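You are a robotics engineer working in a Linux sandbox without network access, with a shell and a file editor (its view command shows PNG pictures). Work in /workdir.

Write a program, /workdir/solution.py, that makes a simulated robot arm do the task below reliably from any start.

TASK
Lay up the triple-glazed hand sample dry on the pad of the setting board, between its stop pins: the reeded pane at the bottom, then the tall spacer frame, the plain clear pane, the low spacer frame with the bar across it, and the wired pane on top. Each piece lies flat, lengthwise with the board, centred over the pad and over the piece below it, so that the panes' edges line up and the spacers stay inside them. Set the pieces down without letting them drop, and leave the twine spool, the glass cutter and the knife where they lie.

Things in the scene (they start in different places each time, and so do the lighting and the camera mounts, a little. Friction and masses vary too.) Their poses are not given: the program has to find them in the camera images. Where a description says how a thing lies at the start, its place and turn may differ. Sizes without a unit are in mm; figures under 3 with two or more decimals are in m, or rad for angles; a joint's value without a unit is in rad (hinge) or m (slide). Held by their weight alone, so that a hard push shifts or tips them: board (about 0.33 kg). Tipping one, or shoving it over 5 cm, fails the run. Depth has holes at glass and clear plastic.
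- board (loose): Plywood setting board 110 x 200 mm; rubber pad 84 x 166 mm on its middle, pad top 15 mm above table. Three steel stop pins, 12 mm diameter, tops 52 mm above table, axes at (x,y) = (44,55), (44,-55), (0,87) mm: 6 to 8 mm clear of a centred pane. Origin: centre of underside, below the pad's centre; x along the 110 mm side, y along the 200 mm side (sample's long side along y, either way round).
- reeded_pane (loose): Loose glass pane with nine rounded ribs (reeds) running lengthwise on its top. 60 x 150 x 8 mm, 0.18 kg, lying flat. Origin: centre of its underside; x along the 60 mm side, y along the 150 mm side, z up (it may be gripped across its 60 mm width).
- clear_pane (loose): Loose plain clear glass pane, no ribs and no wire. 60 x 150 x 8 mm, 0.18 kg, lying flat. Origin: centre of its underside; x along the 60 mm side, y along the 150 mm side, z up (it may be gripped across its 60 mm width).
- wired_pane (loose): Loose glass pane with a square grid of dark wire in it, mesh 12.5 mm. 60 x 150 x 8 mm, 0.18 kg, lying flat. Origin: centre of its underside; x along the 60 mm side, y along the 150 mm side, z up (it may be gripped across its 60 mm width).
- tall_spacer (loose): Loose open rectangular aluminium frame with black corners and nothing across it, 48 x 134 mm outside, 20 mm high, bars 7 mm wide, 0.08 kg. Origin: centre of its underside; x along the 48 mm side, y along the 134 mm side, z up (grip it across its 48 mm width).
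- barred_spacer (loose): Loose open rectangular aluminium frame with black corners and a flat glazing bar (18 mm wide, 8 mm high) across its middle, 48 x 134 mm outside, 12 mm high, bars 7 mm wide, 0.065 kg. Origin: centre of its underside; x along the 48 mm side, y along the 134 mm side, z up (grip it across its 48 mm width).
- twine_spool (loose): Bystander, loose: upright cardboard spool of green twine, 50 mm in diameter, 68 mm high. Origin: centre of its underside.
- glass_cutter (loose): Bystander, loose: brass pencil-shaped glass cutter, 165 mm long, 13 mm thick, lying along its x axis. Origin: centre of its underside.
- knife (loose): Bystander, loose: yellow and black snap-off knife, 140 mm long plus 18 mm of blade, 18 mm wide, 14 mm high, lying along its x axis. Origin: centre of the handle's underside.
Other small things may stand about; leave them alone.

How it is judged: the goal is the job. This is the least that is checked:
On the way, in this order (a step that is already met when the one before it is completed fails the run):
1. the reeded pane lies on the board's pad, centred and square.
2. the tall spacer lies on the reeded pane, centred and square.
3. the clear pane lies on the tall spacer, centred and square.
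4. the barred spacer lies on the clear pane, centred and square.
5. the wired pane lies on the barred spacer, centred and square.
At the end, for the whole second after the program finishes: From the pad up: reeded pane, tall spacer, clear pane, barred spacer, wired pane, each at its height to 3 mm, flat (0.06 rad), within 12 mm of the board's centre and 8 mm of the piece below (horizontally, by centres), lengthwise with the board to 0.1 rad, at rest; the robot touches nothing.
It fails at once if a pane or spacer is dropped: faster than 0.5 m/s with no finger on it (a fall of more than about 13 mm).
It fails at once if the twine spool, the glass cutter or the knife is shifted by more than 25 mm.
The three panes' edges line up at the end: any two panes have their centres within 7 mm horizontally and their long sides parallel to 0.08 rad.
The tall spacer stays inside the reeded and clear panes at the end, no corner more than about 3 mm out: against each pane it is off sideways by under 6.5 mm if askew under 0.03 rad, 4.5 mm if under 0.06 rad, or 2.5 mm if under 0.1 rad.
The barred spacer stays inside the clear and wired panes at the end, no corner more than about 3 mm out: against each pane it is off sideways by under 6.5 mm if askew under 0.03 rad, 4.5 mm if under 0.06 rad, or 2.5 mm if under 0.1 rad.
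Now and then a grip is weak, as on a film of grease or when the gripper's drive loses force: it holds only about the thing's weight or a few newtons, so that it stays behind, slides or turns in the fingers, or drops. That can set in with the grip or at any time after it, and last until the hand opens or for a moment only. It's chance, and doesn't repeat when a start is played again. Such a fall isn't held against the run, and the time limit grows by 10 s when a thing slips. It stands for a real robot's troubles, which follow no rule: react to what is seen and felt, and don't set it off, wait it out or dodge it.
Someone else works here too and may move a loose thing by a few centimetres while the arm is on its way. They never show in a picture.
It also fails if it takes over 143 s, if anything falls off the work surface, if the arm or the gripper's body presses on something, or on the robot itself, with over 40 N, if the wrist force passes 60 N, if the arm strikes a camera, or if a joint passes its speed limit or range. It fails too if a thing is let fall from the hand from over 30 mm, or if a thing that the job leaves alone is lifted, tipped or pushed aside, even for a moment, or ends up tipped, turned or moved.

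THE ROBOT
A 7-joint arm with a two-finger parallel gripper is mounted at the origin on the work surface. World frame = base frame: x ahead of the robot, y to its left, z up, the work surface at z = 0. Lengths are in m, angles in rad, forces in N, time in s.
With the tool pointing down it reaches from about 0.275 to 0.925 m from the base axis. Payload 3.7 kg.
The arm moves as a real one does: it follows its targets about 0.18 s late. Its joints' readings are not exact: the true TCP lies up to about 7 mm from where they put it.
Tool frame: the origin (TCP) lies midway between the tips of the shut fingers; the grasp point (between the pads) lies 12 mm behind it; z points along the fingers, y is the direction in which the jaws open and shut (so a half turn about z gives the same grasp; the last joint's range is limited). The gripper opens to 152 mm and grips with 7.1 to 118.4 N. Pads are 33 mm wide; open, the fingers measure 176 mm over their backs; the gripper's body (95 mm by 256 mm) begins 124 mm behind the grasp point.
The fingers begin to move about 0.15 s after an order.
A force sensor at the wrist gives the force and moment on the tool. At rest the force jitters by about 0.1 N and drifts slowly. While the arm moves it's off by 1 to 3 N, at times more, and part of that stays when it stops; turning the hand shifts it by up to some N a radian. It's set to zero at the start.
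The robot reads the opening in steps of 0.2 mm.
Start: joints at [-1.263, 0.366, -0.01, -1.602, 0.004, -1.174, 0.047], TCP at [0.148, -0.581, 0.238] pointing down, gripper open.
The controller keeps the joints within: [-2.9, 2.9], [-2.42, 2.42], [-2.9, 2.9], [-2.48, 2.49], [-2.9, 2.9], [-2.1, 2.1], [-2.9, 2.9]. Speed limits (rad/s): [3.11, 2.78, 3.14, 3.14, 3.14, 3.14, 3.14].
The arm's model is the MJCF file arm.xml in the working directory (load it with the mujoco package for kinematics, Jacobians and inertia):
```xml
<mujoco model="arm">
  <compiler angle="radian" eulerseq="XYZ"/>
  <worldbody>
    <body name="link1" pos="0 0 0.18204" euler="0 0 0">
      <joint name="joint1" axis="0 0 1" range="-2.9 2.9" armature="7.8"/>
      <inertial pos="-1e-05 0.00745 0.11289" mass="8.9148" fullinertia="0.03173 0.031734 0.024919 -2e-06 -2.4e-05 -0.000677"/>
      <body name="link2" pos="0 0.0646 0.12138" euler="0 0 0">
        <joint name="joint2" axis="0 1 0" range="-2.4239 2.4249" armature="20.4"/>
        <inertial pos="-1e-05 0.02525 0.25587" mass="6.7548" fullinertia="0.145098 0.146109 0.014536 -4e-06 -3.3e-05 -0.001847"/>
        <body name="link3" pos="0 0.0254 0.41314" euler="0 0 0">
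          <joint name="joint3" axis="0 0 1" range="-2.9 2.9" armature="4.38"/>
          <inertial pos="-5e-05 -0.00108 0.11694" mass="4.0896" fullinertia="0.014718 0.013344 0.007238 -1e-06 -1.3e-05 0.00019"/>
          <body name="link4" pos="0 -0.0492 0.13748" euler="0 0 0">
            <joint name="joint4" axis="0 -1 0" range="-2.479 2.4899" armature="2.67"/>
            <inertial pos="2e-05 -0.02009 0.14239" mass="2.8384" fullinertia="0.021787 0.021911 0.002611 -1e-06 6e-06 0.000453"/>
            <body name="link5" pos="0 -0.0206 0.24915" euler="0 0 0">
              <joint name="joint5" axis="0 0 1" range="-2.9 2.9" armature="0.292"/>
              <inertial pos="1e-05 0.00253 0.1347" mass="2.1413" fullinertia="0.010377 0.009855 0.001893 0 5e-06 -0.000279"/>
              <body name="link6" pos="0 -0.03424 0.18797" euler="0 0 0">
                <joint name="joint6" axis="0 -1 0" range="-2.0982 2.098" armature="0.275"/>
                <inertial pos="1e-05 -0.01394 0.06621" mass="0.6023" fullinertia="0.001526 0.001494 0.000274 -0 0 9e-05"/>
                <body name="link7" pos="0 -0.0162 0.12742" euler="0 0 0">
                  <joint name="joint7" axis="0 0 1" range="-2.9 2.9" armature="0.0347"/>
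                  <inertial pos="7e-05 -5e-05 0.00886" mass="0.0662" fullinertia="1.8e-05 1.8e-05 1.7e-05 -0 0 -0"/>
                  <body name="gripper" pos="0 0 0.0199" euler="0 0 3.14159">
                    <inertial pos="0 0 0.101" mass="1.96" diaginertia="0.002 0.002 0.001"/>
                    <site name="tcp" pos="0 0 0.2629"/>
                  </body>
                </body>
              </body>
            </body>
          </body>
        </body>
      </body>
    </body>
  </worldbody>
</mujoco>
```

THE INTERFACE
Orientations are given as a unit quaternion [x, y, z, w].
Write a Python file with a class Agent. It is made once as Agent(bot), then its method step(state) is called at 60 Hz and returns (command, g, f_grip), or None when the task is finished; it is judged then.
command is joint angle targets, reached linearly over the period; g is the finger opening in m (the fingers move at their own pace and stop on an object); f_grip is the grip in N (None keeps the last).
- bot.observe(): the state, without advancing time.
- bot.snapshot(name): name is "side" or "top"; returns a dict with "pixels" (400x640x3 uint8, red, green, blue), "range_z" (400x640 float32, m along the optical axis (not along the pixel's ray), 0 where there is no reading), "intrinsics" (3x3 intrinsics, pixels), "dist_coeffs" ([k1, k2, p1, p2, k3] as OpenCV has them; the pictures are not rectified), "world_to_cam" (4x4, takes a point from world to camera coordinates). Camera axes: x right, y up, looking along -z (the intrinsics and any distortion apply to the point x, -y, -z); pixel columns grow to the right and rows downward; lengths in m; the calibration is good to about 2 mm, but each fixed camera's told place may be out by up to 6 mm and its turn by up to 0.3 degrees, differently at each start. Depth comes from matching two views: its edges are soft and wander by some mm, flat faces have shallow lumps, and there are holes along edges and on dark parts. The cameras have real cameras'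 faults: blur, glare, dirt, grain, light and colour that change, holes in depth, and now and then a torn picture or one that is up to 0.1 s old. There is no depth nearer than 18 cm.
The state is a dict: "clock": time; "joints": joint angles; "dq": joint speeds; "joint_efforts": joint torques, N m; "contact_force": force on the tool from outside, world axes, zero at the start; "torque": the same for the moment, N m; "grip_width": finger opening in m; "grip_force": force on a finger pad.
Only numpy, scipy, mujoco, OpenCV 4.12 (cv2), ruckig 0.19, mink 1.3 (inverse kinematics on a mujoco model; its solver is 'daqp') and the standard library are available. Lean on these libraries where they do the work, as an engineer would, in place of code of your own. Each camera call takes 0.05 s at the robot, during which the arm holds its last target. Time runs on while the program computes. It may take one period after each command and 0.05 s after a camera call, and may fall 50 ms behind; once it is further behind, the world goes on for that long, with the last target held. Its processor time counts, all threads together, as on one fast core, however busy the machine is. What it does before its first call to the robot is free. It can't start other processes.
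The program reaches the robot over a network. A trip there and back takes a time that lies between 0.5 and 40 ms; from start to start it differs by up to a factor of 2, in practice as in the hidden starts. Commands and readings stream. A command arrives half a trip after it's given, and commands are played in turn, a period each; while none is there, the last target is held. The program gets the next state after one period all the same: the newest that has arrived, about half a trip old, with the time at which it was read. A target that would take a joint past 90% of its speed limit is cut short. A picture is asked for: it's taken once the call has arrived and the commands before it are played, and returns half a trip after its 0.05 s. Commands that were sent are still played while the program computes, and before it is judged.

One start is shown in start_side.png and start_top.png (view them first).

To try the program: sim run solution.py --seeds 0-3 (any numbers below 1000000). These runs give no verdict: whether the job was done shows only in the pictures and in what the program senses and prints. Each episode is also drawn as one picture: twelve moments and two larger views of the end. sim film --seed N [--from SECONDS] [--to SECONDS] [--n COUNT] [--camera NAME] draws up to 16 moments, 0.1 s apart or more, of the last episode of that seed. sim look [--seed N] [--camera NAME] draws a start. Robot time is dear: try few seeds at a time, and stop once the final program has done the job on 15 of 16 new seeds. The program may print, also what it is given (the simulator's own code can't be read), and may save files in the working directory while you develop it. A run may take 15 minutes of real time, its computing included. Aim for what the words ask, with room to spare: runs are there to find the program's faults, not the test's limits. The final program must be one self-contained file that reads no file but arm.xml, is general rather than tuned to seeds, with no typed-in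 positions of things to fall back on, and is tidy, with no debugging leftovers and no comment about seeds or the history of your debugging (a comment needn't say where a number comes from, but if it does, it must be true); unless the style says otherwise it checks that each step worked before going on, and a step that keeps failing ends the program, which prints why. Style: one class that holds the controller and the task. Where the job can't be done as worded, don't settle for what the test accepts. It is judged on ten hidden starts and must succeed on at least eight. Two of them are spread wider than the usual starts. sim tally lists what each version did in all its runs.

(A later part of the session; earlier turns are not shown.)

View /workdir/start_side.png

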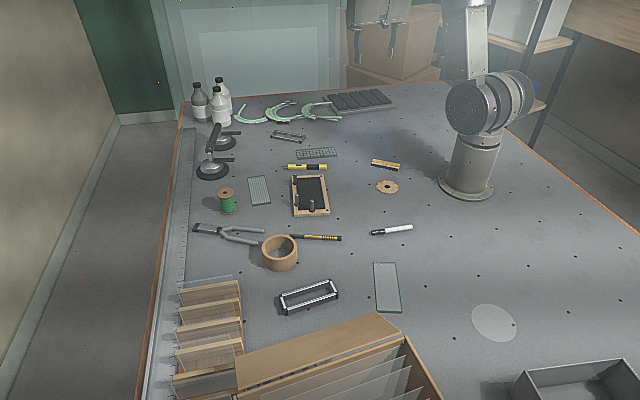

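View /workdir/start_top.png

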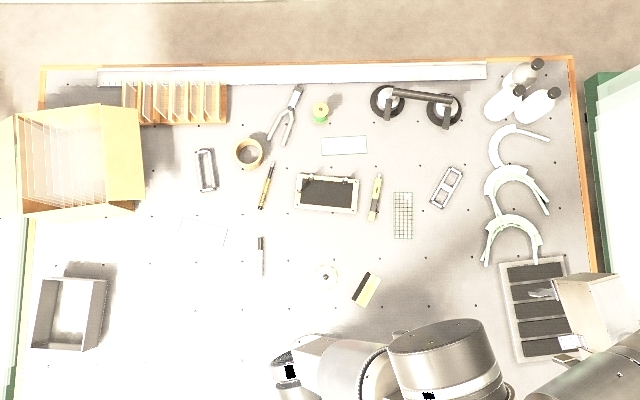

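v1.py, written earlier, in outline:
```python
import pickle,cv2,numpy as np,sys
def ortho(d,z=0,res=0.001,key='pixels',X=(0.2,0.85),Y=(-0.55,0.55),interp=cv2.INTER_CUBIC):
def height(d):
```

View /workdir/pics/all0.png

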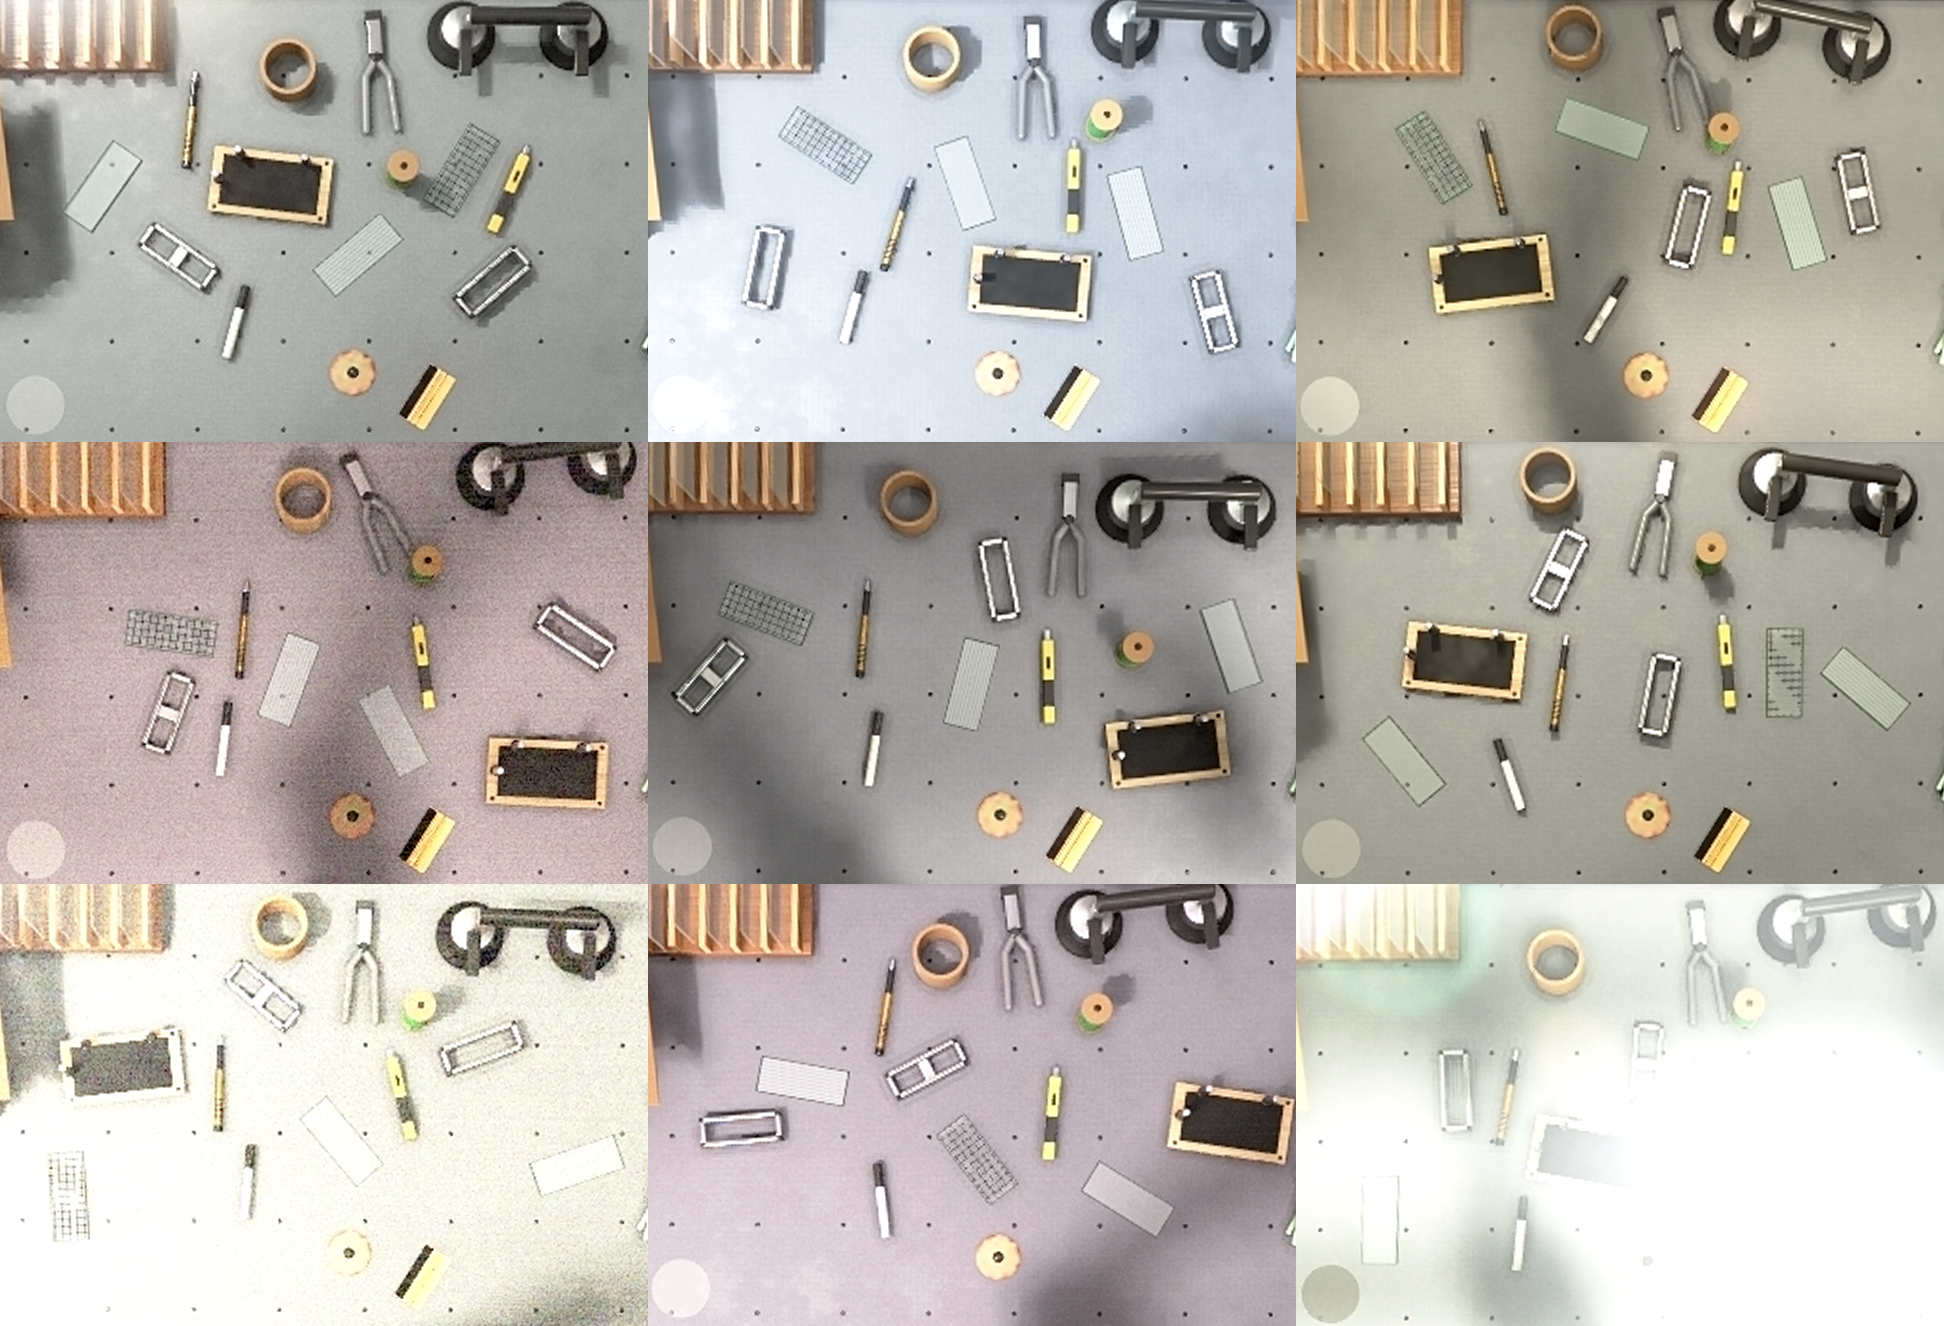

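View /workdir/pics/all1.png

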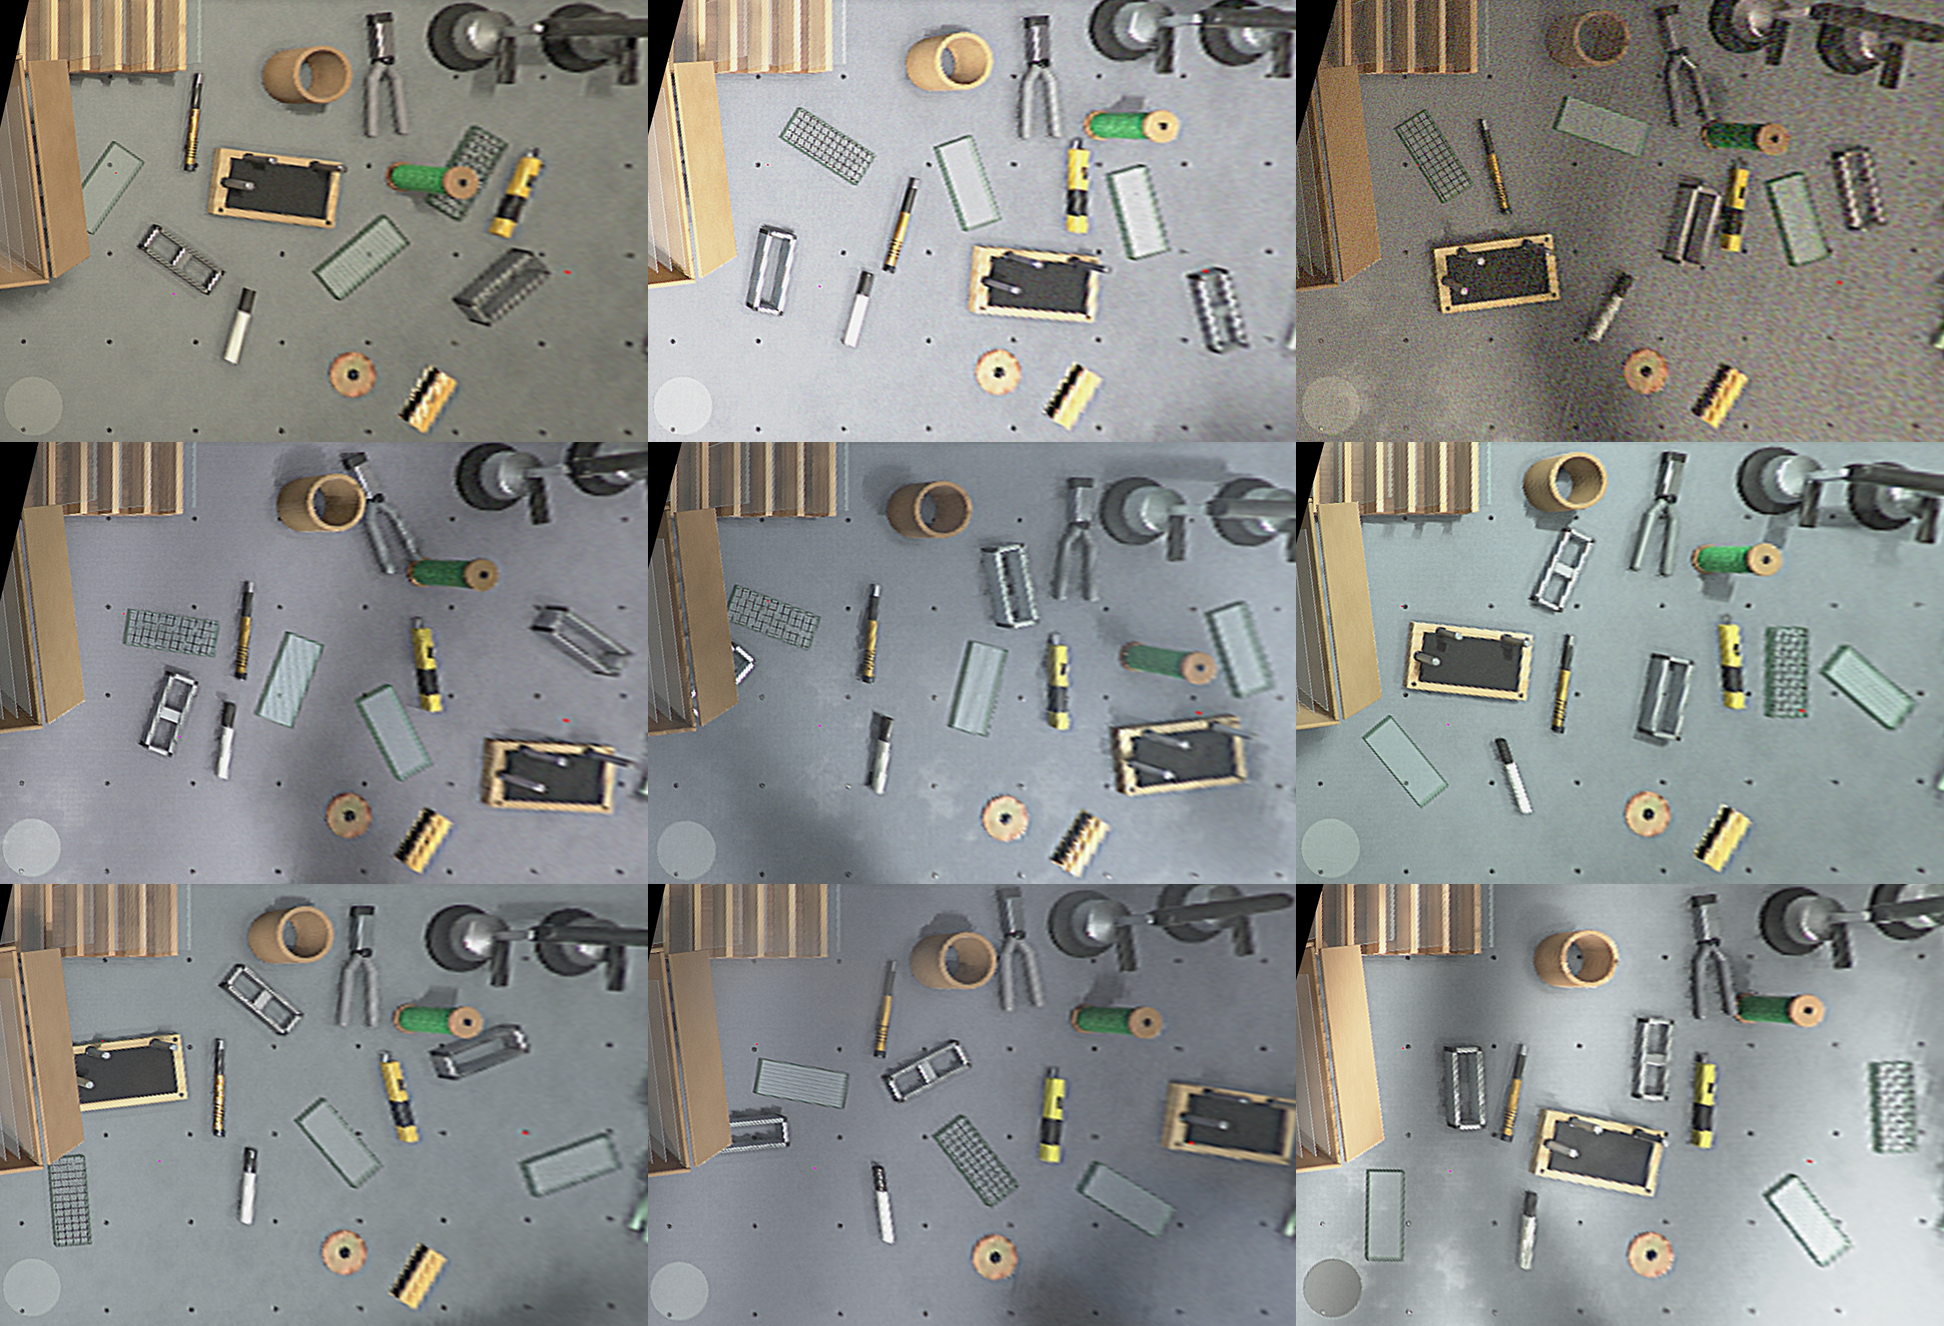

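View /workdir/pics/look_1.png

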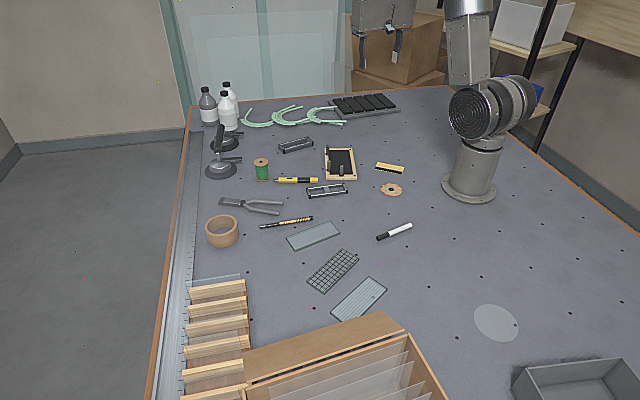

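```bash
cd /workdir; cat > v3.py <<'E'
from v1 import *
import warnings;warnings.simplefilter('ignore')
for cam in (0,1):
  ims=[]
  for k in range(3,12):
    o=pickle.load(open('data/g%02d.pkl'%k,'rb'));ds=[s[1] for s in o['snaps'][cam::2]];d=ds[0]
    hs=np.array([height(x) for x in ds]);h=np.nanmean(hs,0);h[np.isnan(hs).sum(0)>1]=np.nan
    px=np.array([x['pixels'] for x in ds]).astype('f4')
    print(cam,k,'hstd',np.nanmedian(np.nanstd(hs[:,150:300,200:400],0,ddof=1)),'px',px.std(0,ddof=1)[150:300,200:400].mean(),px.mean((1,2,3)),np.abs(ds[0]['world_to_cam']-ds[1]['world_to_cam']).max(), [ (np.isnan(hs[0])^np.isnan(hs[i])).sum() for i in (1,2)])
    d['h']=hcol(h)
    ims.append(ortho(d,key='h',res=.0017,X=(.15,.9),interp=cv2.INTER_NEAREST))
  cv2.imwrite('pics/all%d.png'%cam,np.vstack([np.hstack(ims[i:i+3]) for i in (0,3,6)])[...,::-1])
E
python v3.py
```

View /workdir/pics/all0.png

View /workdir/pics/all1.png

```text
0 3 hstd 0.002719263 px 1.6879611 [145.68275 145.73724 145.72795] 0.0 [np.int64(12951), np.int64(12765)]
0 4 hstd 0.0027288732 px 0.22650209 [192.10225 192.10272 192.10187] 0.0 [np.int64(11911), np.int64(12064)]
0 5 hstd 0.0027360101 px 5.2743554 [142.39307 143.91013 144.37653] 0.0 [np.int64(19226), np.int64(18810)]
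0 6 hstd 0.0026664084 px 7.628714 [149.18506 149.00291 148.83759] 0.0 [np.int64(10740), np.int64(10870)]
0 7 hstd 0.0027224002 px 7.6444035 [126.123146 124.21986  124.5939  ] 0.0 [np.int64(15229), np.int64(15228)]
0 8 hstd 0.0026905374 px 0.8344907 [144.54402 144.23407 144.21146] 0.0 [np.int64(14256), np.int64(13844)]
0 9 hstd 0.002731158 px 3.815023 [213.6473  213.65921 213.52106] 0.0 [np.int64(12216), np.int64(12672)]
0 10 hstd 0.0027616434 px 1.8372203 [165.57327 165.61176 165.63365] 0.0 [np.int64(10536), np.int64(10561)]
0 11 hstd 0.002723692 px 11.551384 [226.93503 227.56616 221.66304] 0.0 [np.int64(18418), np.int64(20531)]
1 3 hstd 0.0013940282 px 2.499934 [109.969376 109.98517  109.97298 ] 0.0 [np.int64(6188), np.int64(6148)]
1 4 hstd 0.0014865319 px 3.7057126 [157.46635 157.42725 157.346  ] 0.0 [np.int64(5916), np.int64(6024)]
1 5 hstd 0.0014924647 px 11.873321 [101.79585  101.01977  101.448616] 0.0 [np.int64(5748), np.int64(5976)]
1 6 hstd 0.0014663321 px 3.5074053 [118.223274 117.62717  117.172226] 0.0 [np.int64(6196), np.int64(6141)]
1 7 hstd 0.0014990387 px 2.0821152 [113.12631 113.1189  113.11348] 0.0 [np.int64(6305), np.int64(5978)]
1 8 hstd 0.0014312454 px 3.0471704 [133.03    132.35806 132.41766] 0.0 [np.int64(5698), np.int64(5488)]
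1 9 hstd 0.0014914598 px 1.9002901 [117.47954  117.520134 117.88264 ] 0.0 [np.int64(5677), np.int64(5908)]
1 10 hstd 0.0015489928 px 7.774768 [111.859665 111.729836 113.80096 ] 0.0 [np.int64(5851), np.int64(5629)]
1 11 hstd 0.0014752208 px 21.924414 [139.20203 134.54286 141.42554] 0.0 [np.int64(5884), np.int64(6057)]
```

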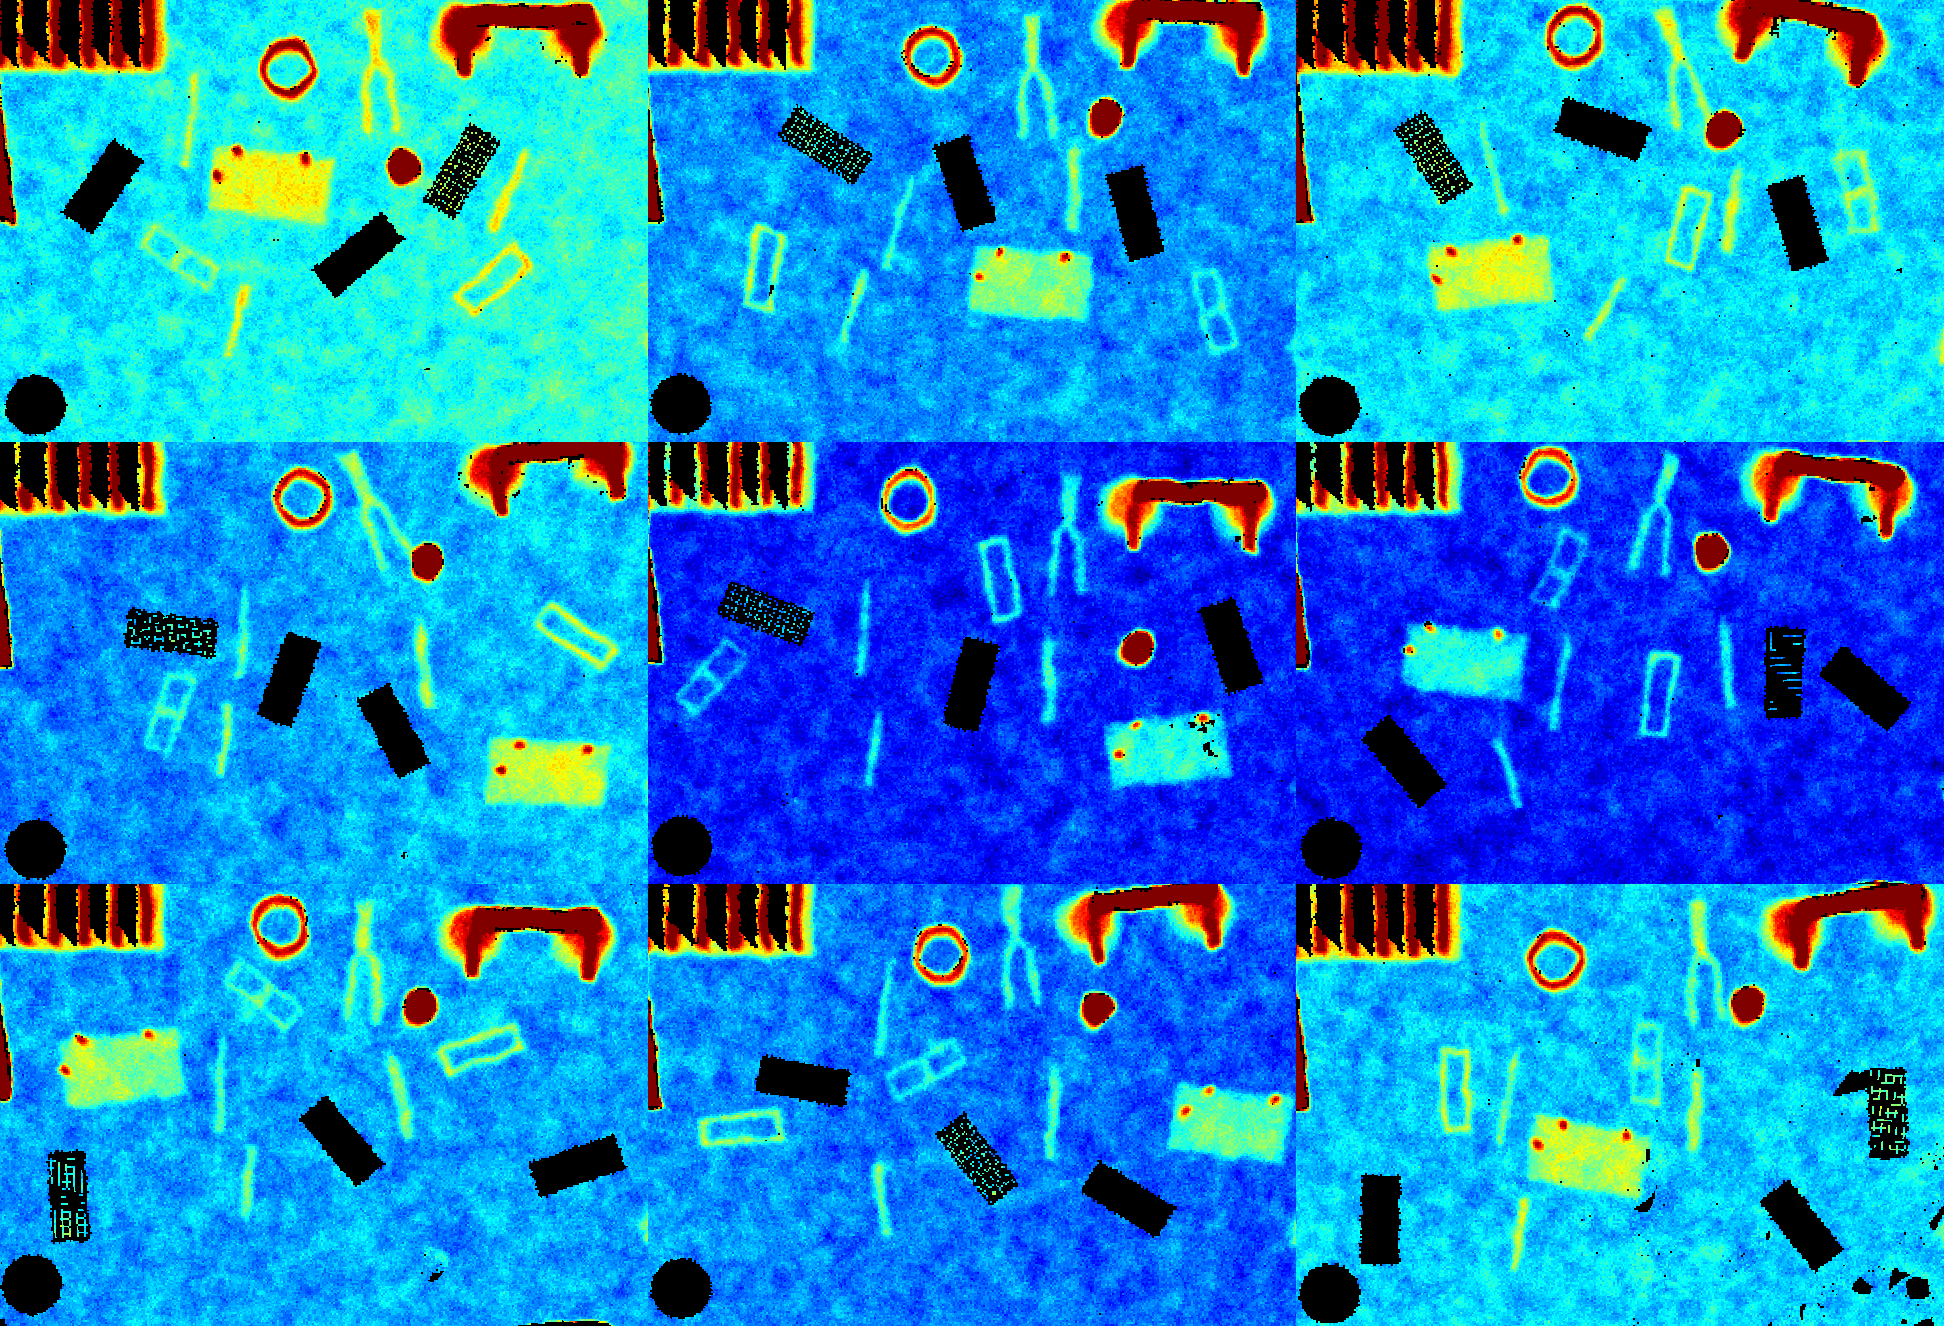

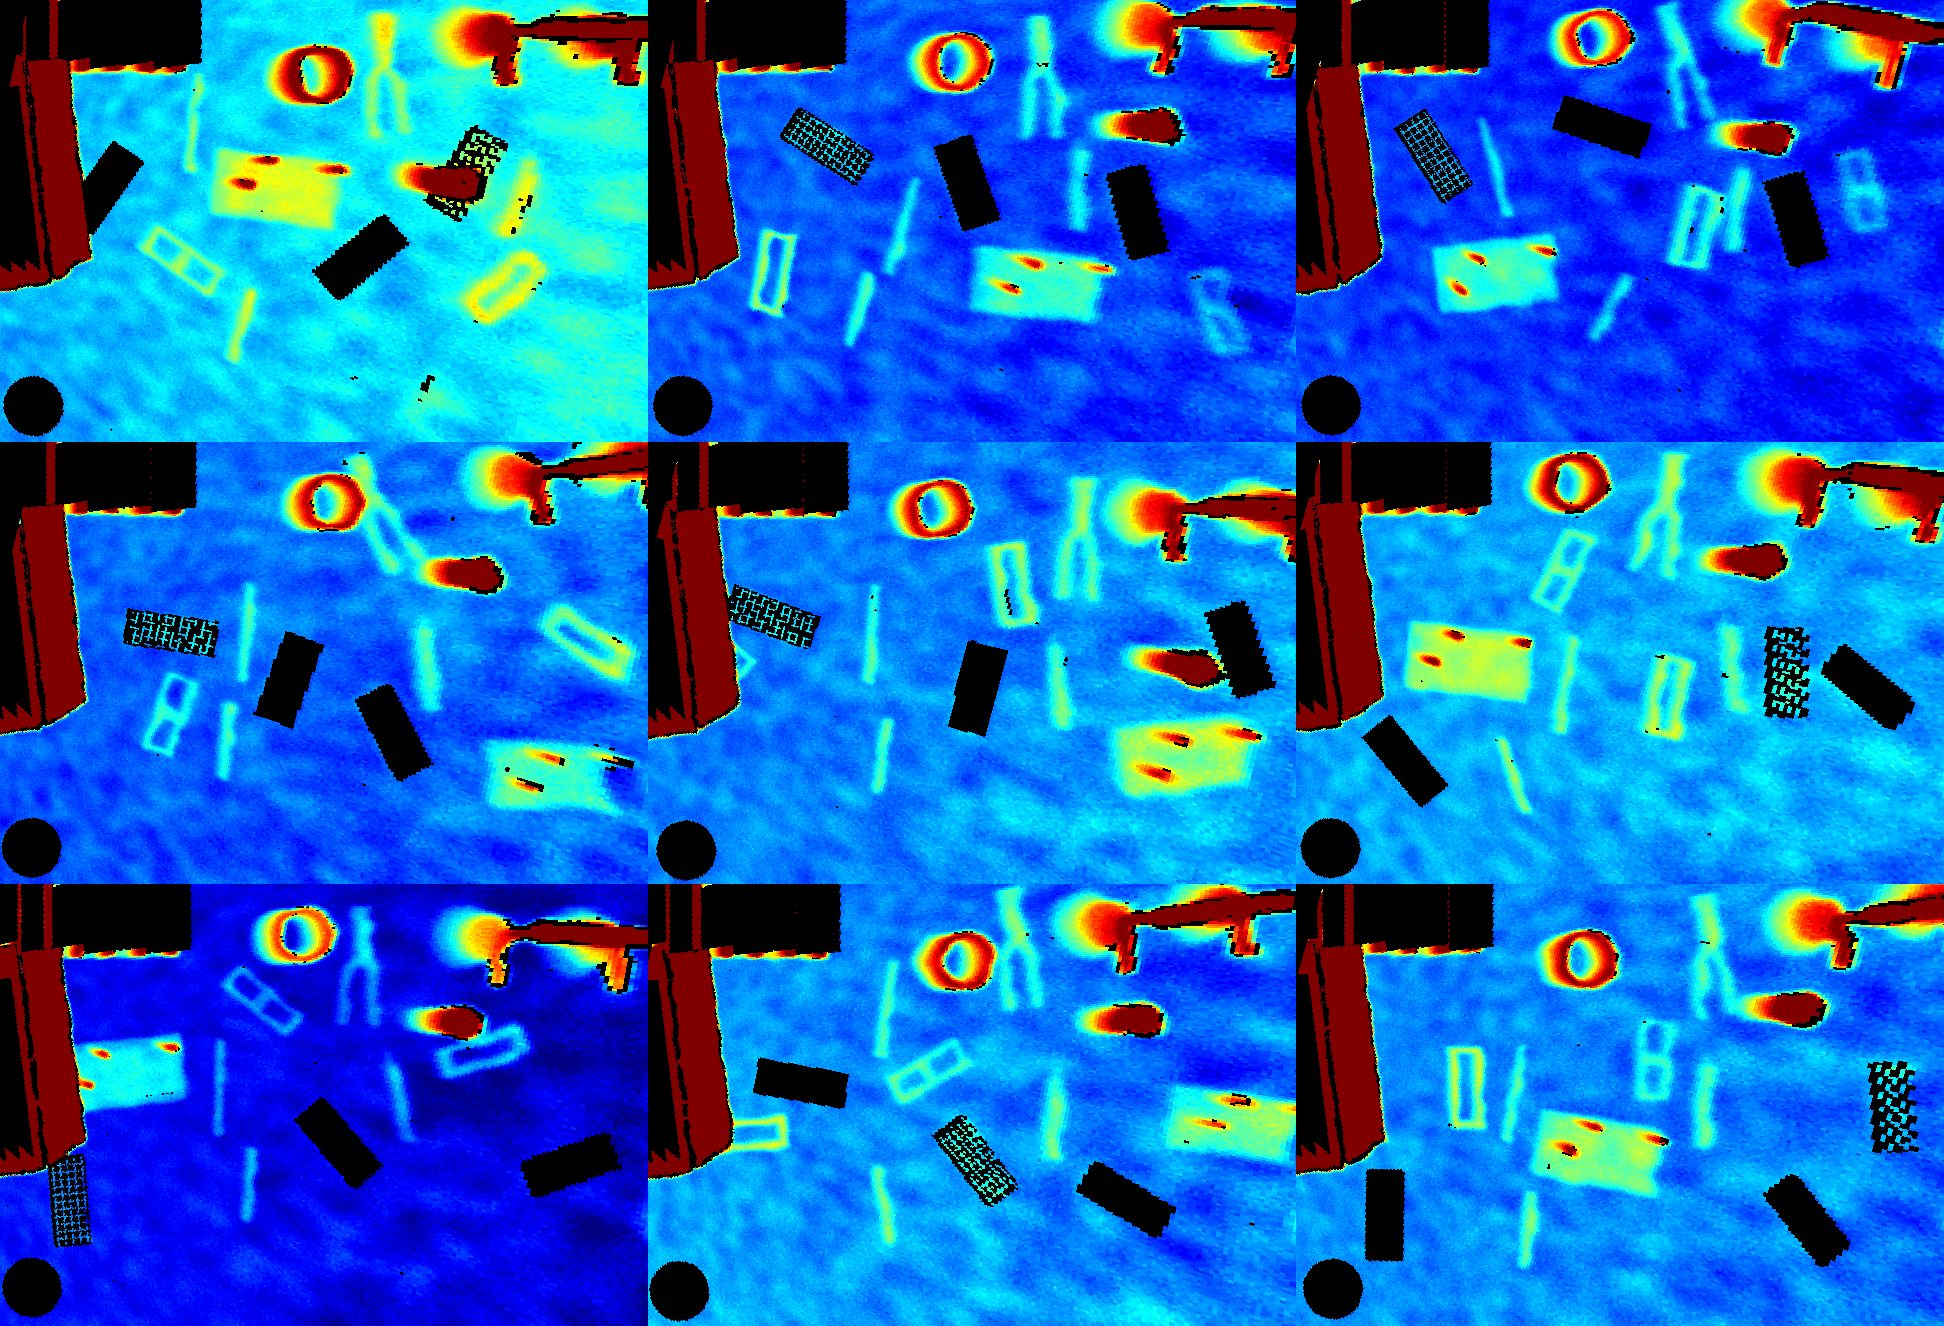

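```bash
cd /workdir; cat > probe.py <<'E'
import numpy as np, pickle, glob, mujoco, mink, cv2, ruckig, time
DT=1/60
class Agent:
    def __init__(s,bot):
        s.bot=bot; s.m=mujoco.MjModel.from_xml_path('arm.xml'); s.cfg=mink.Configuration(s.m); s.d=mujoco.MjData(s.m)
        s.task=mink.FrameTask('tcp','site',1.,1.); s.post=mink.PostureTask(s.m,cost=[0,0,.3,0,0,0,0]); s.post.set_target(np.zeros(7))
        s.st=bot.observe(); s.q=s.st['joints'].copy(); s.cfg.update(s.q); s.g=.152; s.f=40
        p,R=s.fk(s.q); print(p,R); s.pose=np.r_[p,np.arctan2(R[1,0],R[0,0])]
        s.log=[];s.snaps=[]; s.gen=s.run()
    def fk(s,q):
        s.d.qpos[:]=q; mujoco.mj_kinematics(s.m,s.d); return s.d.site_xpos[0].copy(),s.d.site_xmat[0].reshape(3,3).copy()
    def cmd(s,pose):
        s.pose=np.array(pose);c,n=np.cos(pose[3]),np.sin(pose[3])
        s.task.set_target(mink.SE3.from_rotation_and_translation(mink.SO3.from_matrix(np.array([[c,n,0],[n,-c,0],[0,0,-1.]])),s.pose[:3]))
        for i in range(2): s.cfg.integrate_inplace(mink.solve_ik(s.cfg,[s.task,s.post],DT,'daqp',1e-8),DT)
        s.q=s.cfg.q.copy()
    def move(s,goal,v=.6):
        o=ruckig.Ruckig(4,DT);i=ruckig.InputParameter(4);out=ruckig.OutputParameter(4)
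        i.current_position=list(s.pose);i.target_position=list(goal);i.max_velocity=[v,v,v,1.8];i.max_acceleration=[1.5,1.5,1.5,5];i.max_jerk=[10,10,10,40];i.synchronization=ruckig.Synchronization.Phase
        while True:
            r=o.update(i,out);s.cmd(out.new_position);out.pass_to_input(i);yield
            if r!=ruckig.Result.Working:break
    def wait(s,t):
        for _ in range(int(t*60)):yield
    def snap(s,tag,n=2):
        s.snaps.append((tag,s.st,s.pose.copy(),{c:[s.bot.snapshot(c) for _ in range(n)] for c in('top','side')}))
    def touch(s,v,thr):
        f0=s.st['contact_force'][2]
        while s.st['contact_force'][2]-f0<thr and s.pose[2]>-.015:
            s.cmd(s.pose-[0,0,v*DT,0]);yield
        z=s.fk(s.st['joints'])[0][2];print('touch',s.st['clock'],z,s.pose[2]);return z
    def run(s):
        s.snap('start')
        yaw=s.pose[3]
        near=lambda a,b:b+(a-b+np.pi/2)%np.pi-np.pi/2
        # hand-read places for one start, probe only
        pane=np.array([.85-333*.0012,.55-364*.0012]);py=near(np.radians(29),yaw)
        board=np.array([.85-243*.0012,.55-653*.0012]);by=near(np.radians(97.5),py)
        s.g=.1
        yield from s.move([.45,-.3,.15,yaw]);yield from s.wait(.6);s.snap('a')
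        yield from s.move([*pane,.1,py]);yield from s.wait(.6);s.snap('hover')
        yield from s.move([*pane,.04,py]);yield from s.wait(.6);s.snap('low')
        yield from s.move([*pane,.014,py]);yield from s.wait(.4)
        z=yield from s.touch(.012,4)
        yield from s.move([*pane,z+.0015,py]);yield from s.wait(.4);s.snap('down')
        s.g=.04;yield from s.wait(1.2);s.snap('closed')
        yield from s.move([*pane,.09,py],.2);yield from s.wait(.6);s.snap('lifted')
        yield from s.move([*pane,.09,py+np.pi/2],.2);yield from s.wait(.6);s.snap('turned')
        yield from s.move([*board,.09,by],.3);yield from s.wait(.6);s.snap('board')
        yield from s.move([*board,.063,by],.3);yield from s.wait(.6);s.snap('board2')
        b=board-[.006,.006]
        yield from s.move([*b,.063,by],.3)
        yield from s.move([*b,z+.022,by],.05);yield from s.wait(.4);s.snap('board3')
        z=yield from s.touch(.008,3)
        yield from s.move([*b,z,by]);s.g=.08;yield from s.wait(.8)
        yield from s.move([*b,.12,by],.3)
        yield from s.move([.3,-.45,.2,by]);yield from s.wait(.6);s.snap('after')
        s.g=0
        yield from s.move([.5,.3,.12,by]);yield from s.wait(.6);s.snap('shut')
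        s.g=.152;yield from s.wait(1.5);s.snap('open')
        yield from s.move([.5,.3,.12,by-np.pi/2]);yield from s.wait(.6);s.snap('open2')
        pickle.dump((s.log,s.snaps),open('/workdir/data/probe.pkl','wb'))
    def step(s,st):
        s.st=st;s.log.append((st,s.pose.copy(),s.fk(st['joints'])[0],s.g,s.q))
        try: next(s.gen)
        except StopIteration: return None
        return s.q,s.g,s.f
E
sim run probe.py --seeds 1; ls pics
```

```text
seed 1: stopped at 9.83 s: the force at the wrist passed 60 N (9.83 s)
  peaks (forces smoothed over 0.04 s; joint_speed as a share of its limit): {'wrist_N': 60.15, 'joint_speed': 0.9}
  printed:
    [ 0.14828215 -0.58086231  0.23775615] [[ 2.47304787e-01 -9.68937685e-01 -3.24369628e-04]
     [-9.68936526e-01 -2.47304993e-01  1.49995402e-03]
     [-1.53358021e-03 -5.66522296e-05 -9.99998822e-01]]
    touch 8.4 -0.0035780397084005933 -0.005600000000000007
seed 1 drawn, picture: /workdir/pics/film_13_1.png
1 run
all0.png
all1.png
film_13_1.png
look_1.png
o0.png
o1.png
o10.png
o11.png
o2.png
o3.png
o4.png
o5.png
o6.png
o7.png
o8.png
o9.png
```

View /workdir/pics/film_13_1.png

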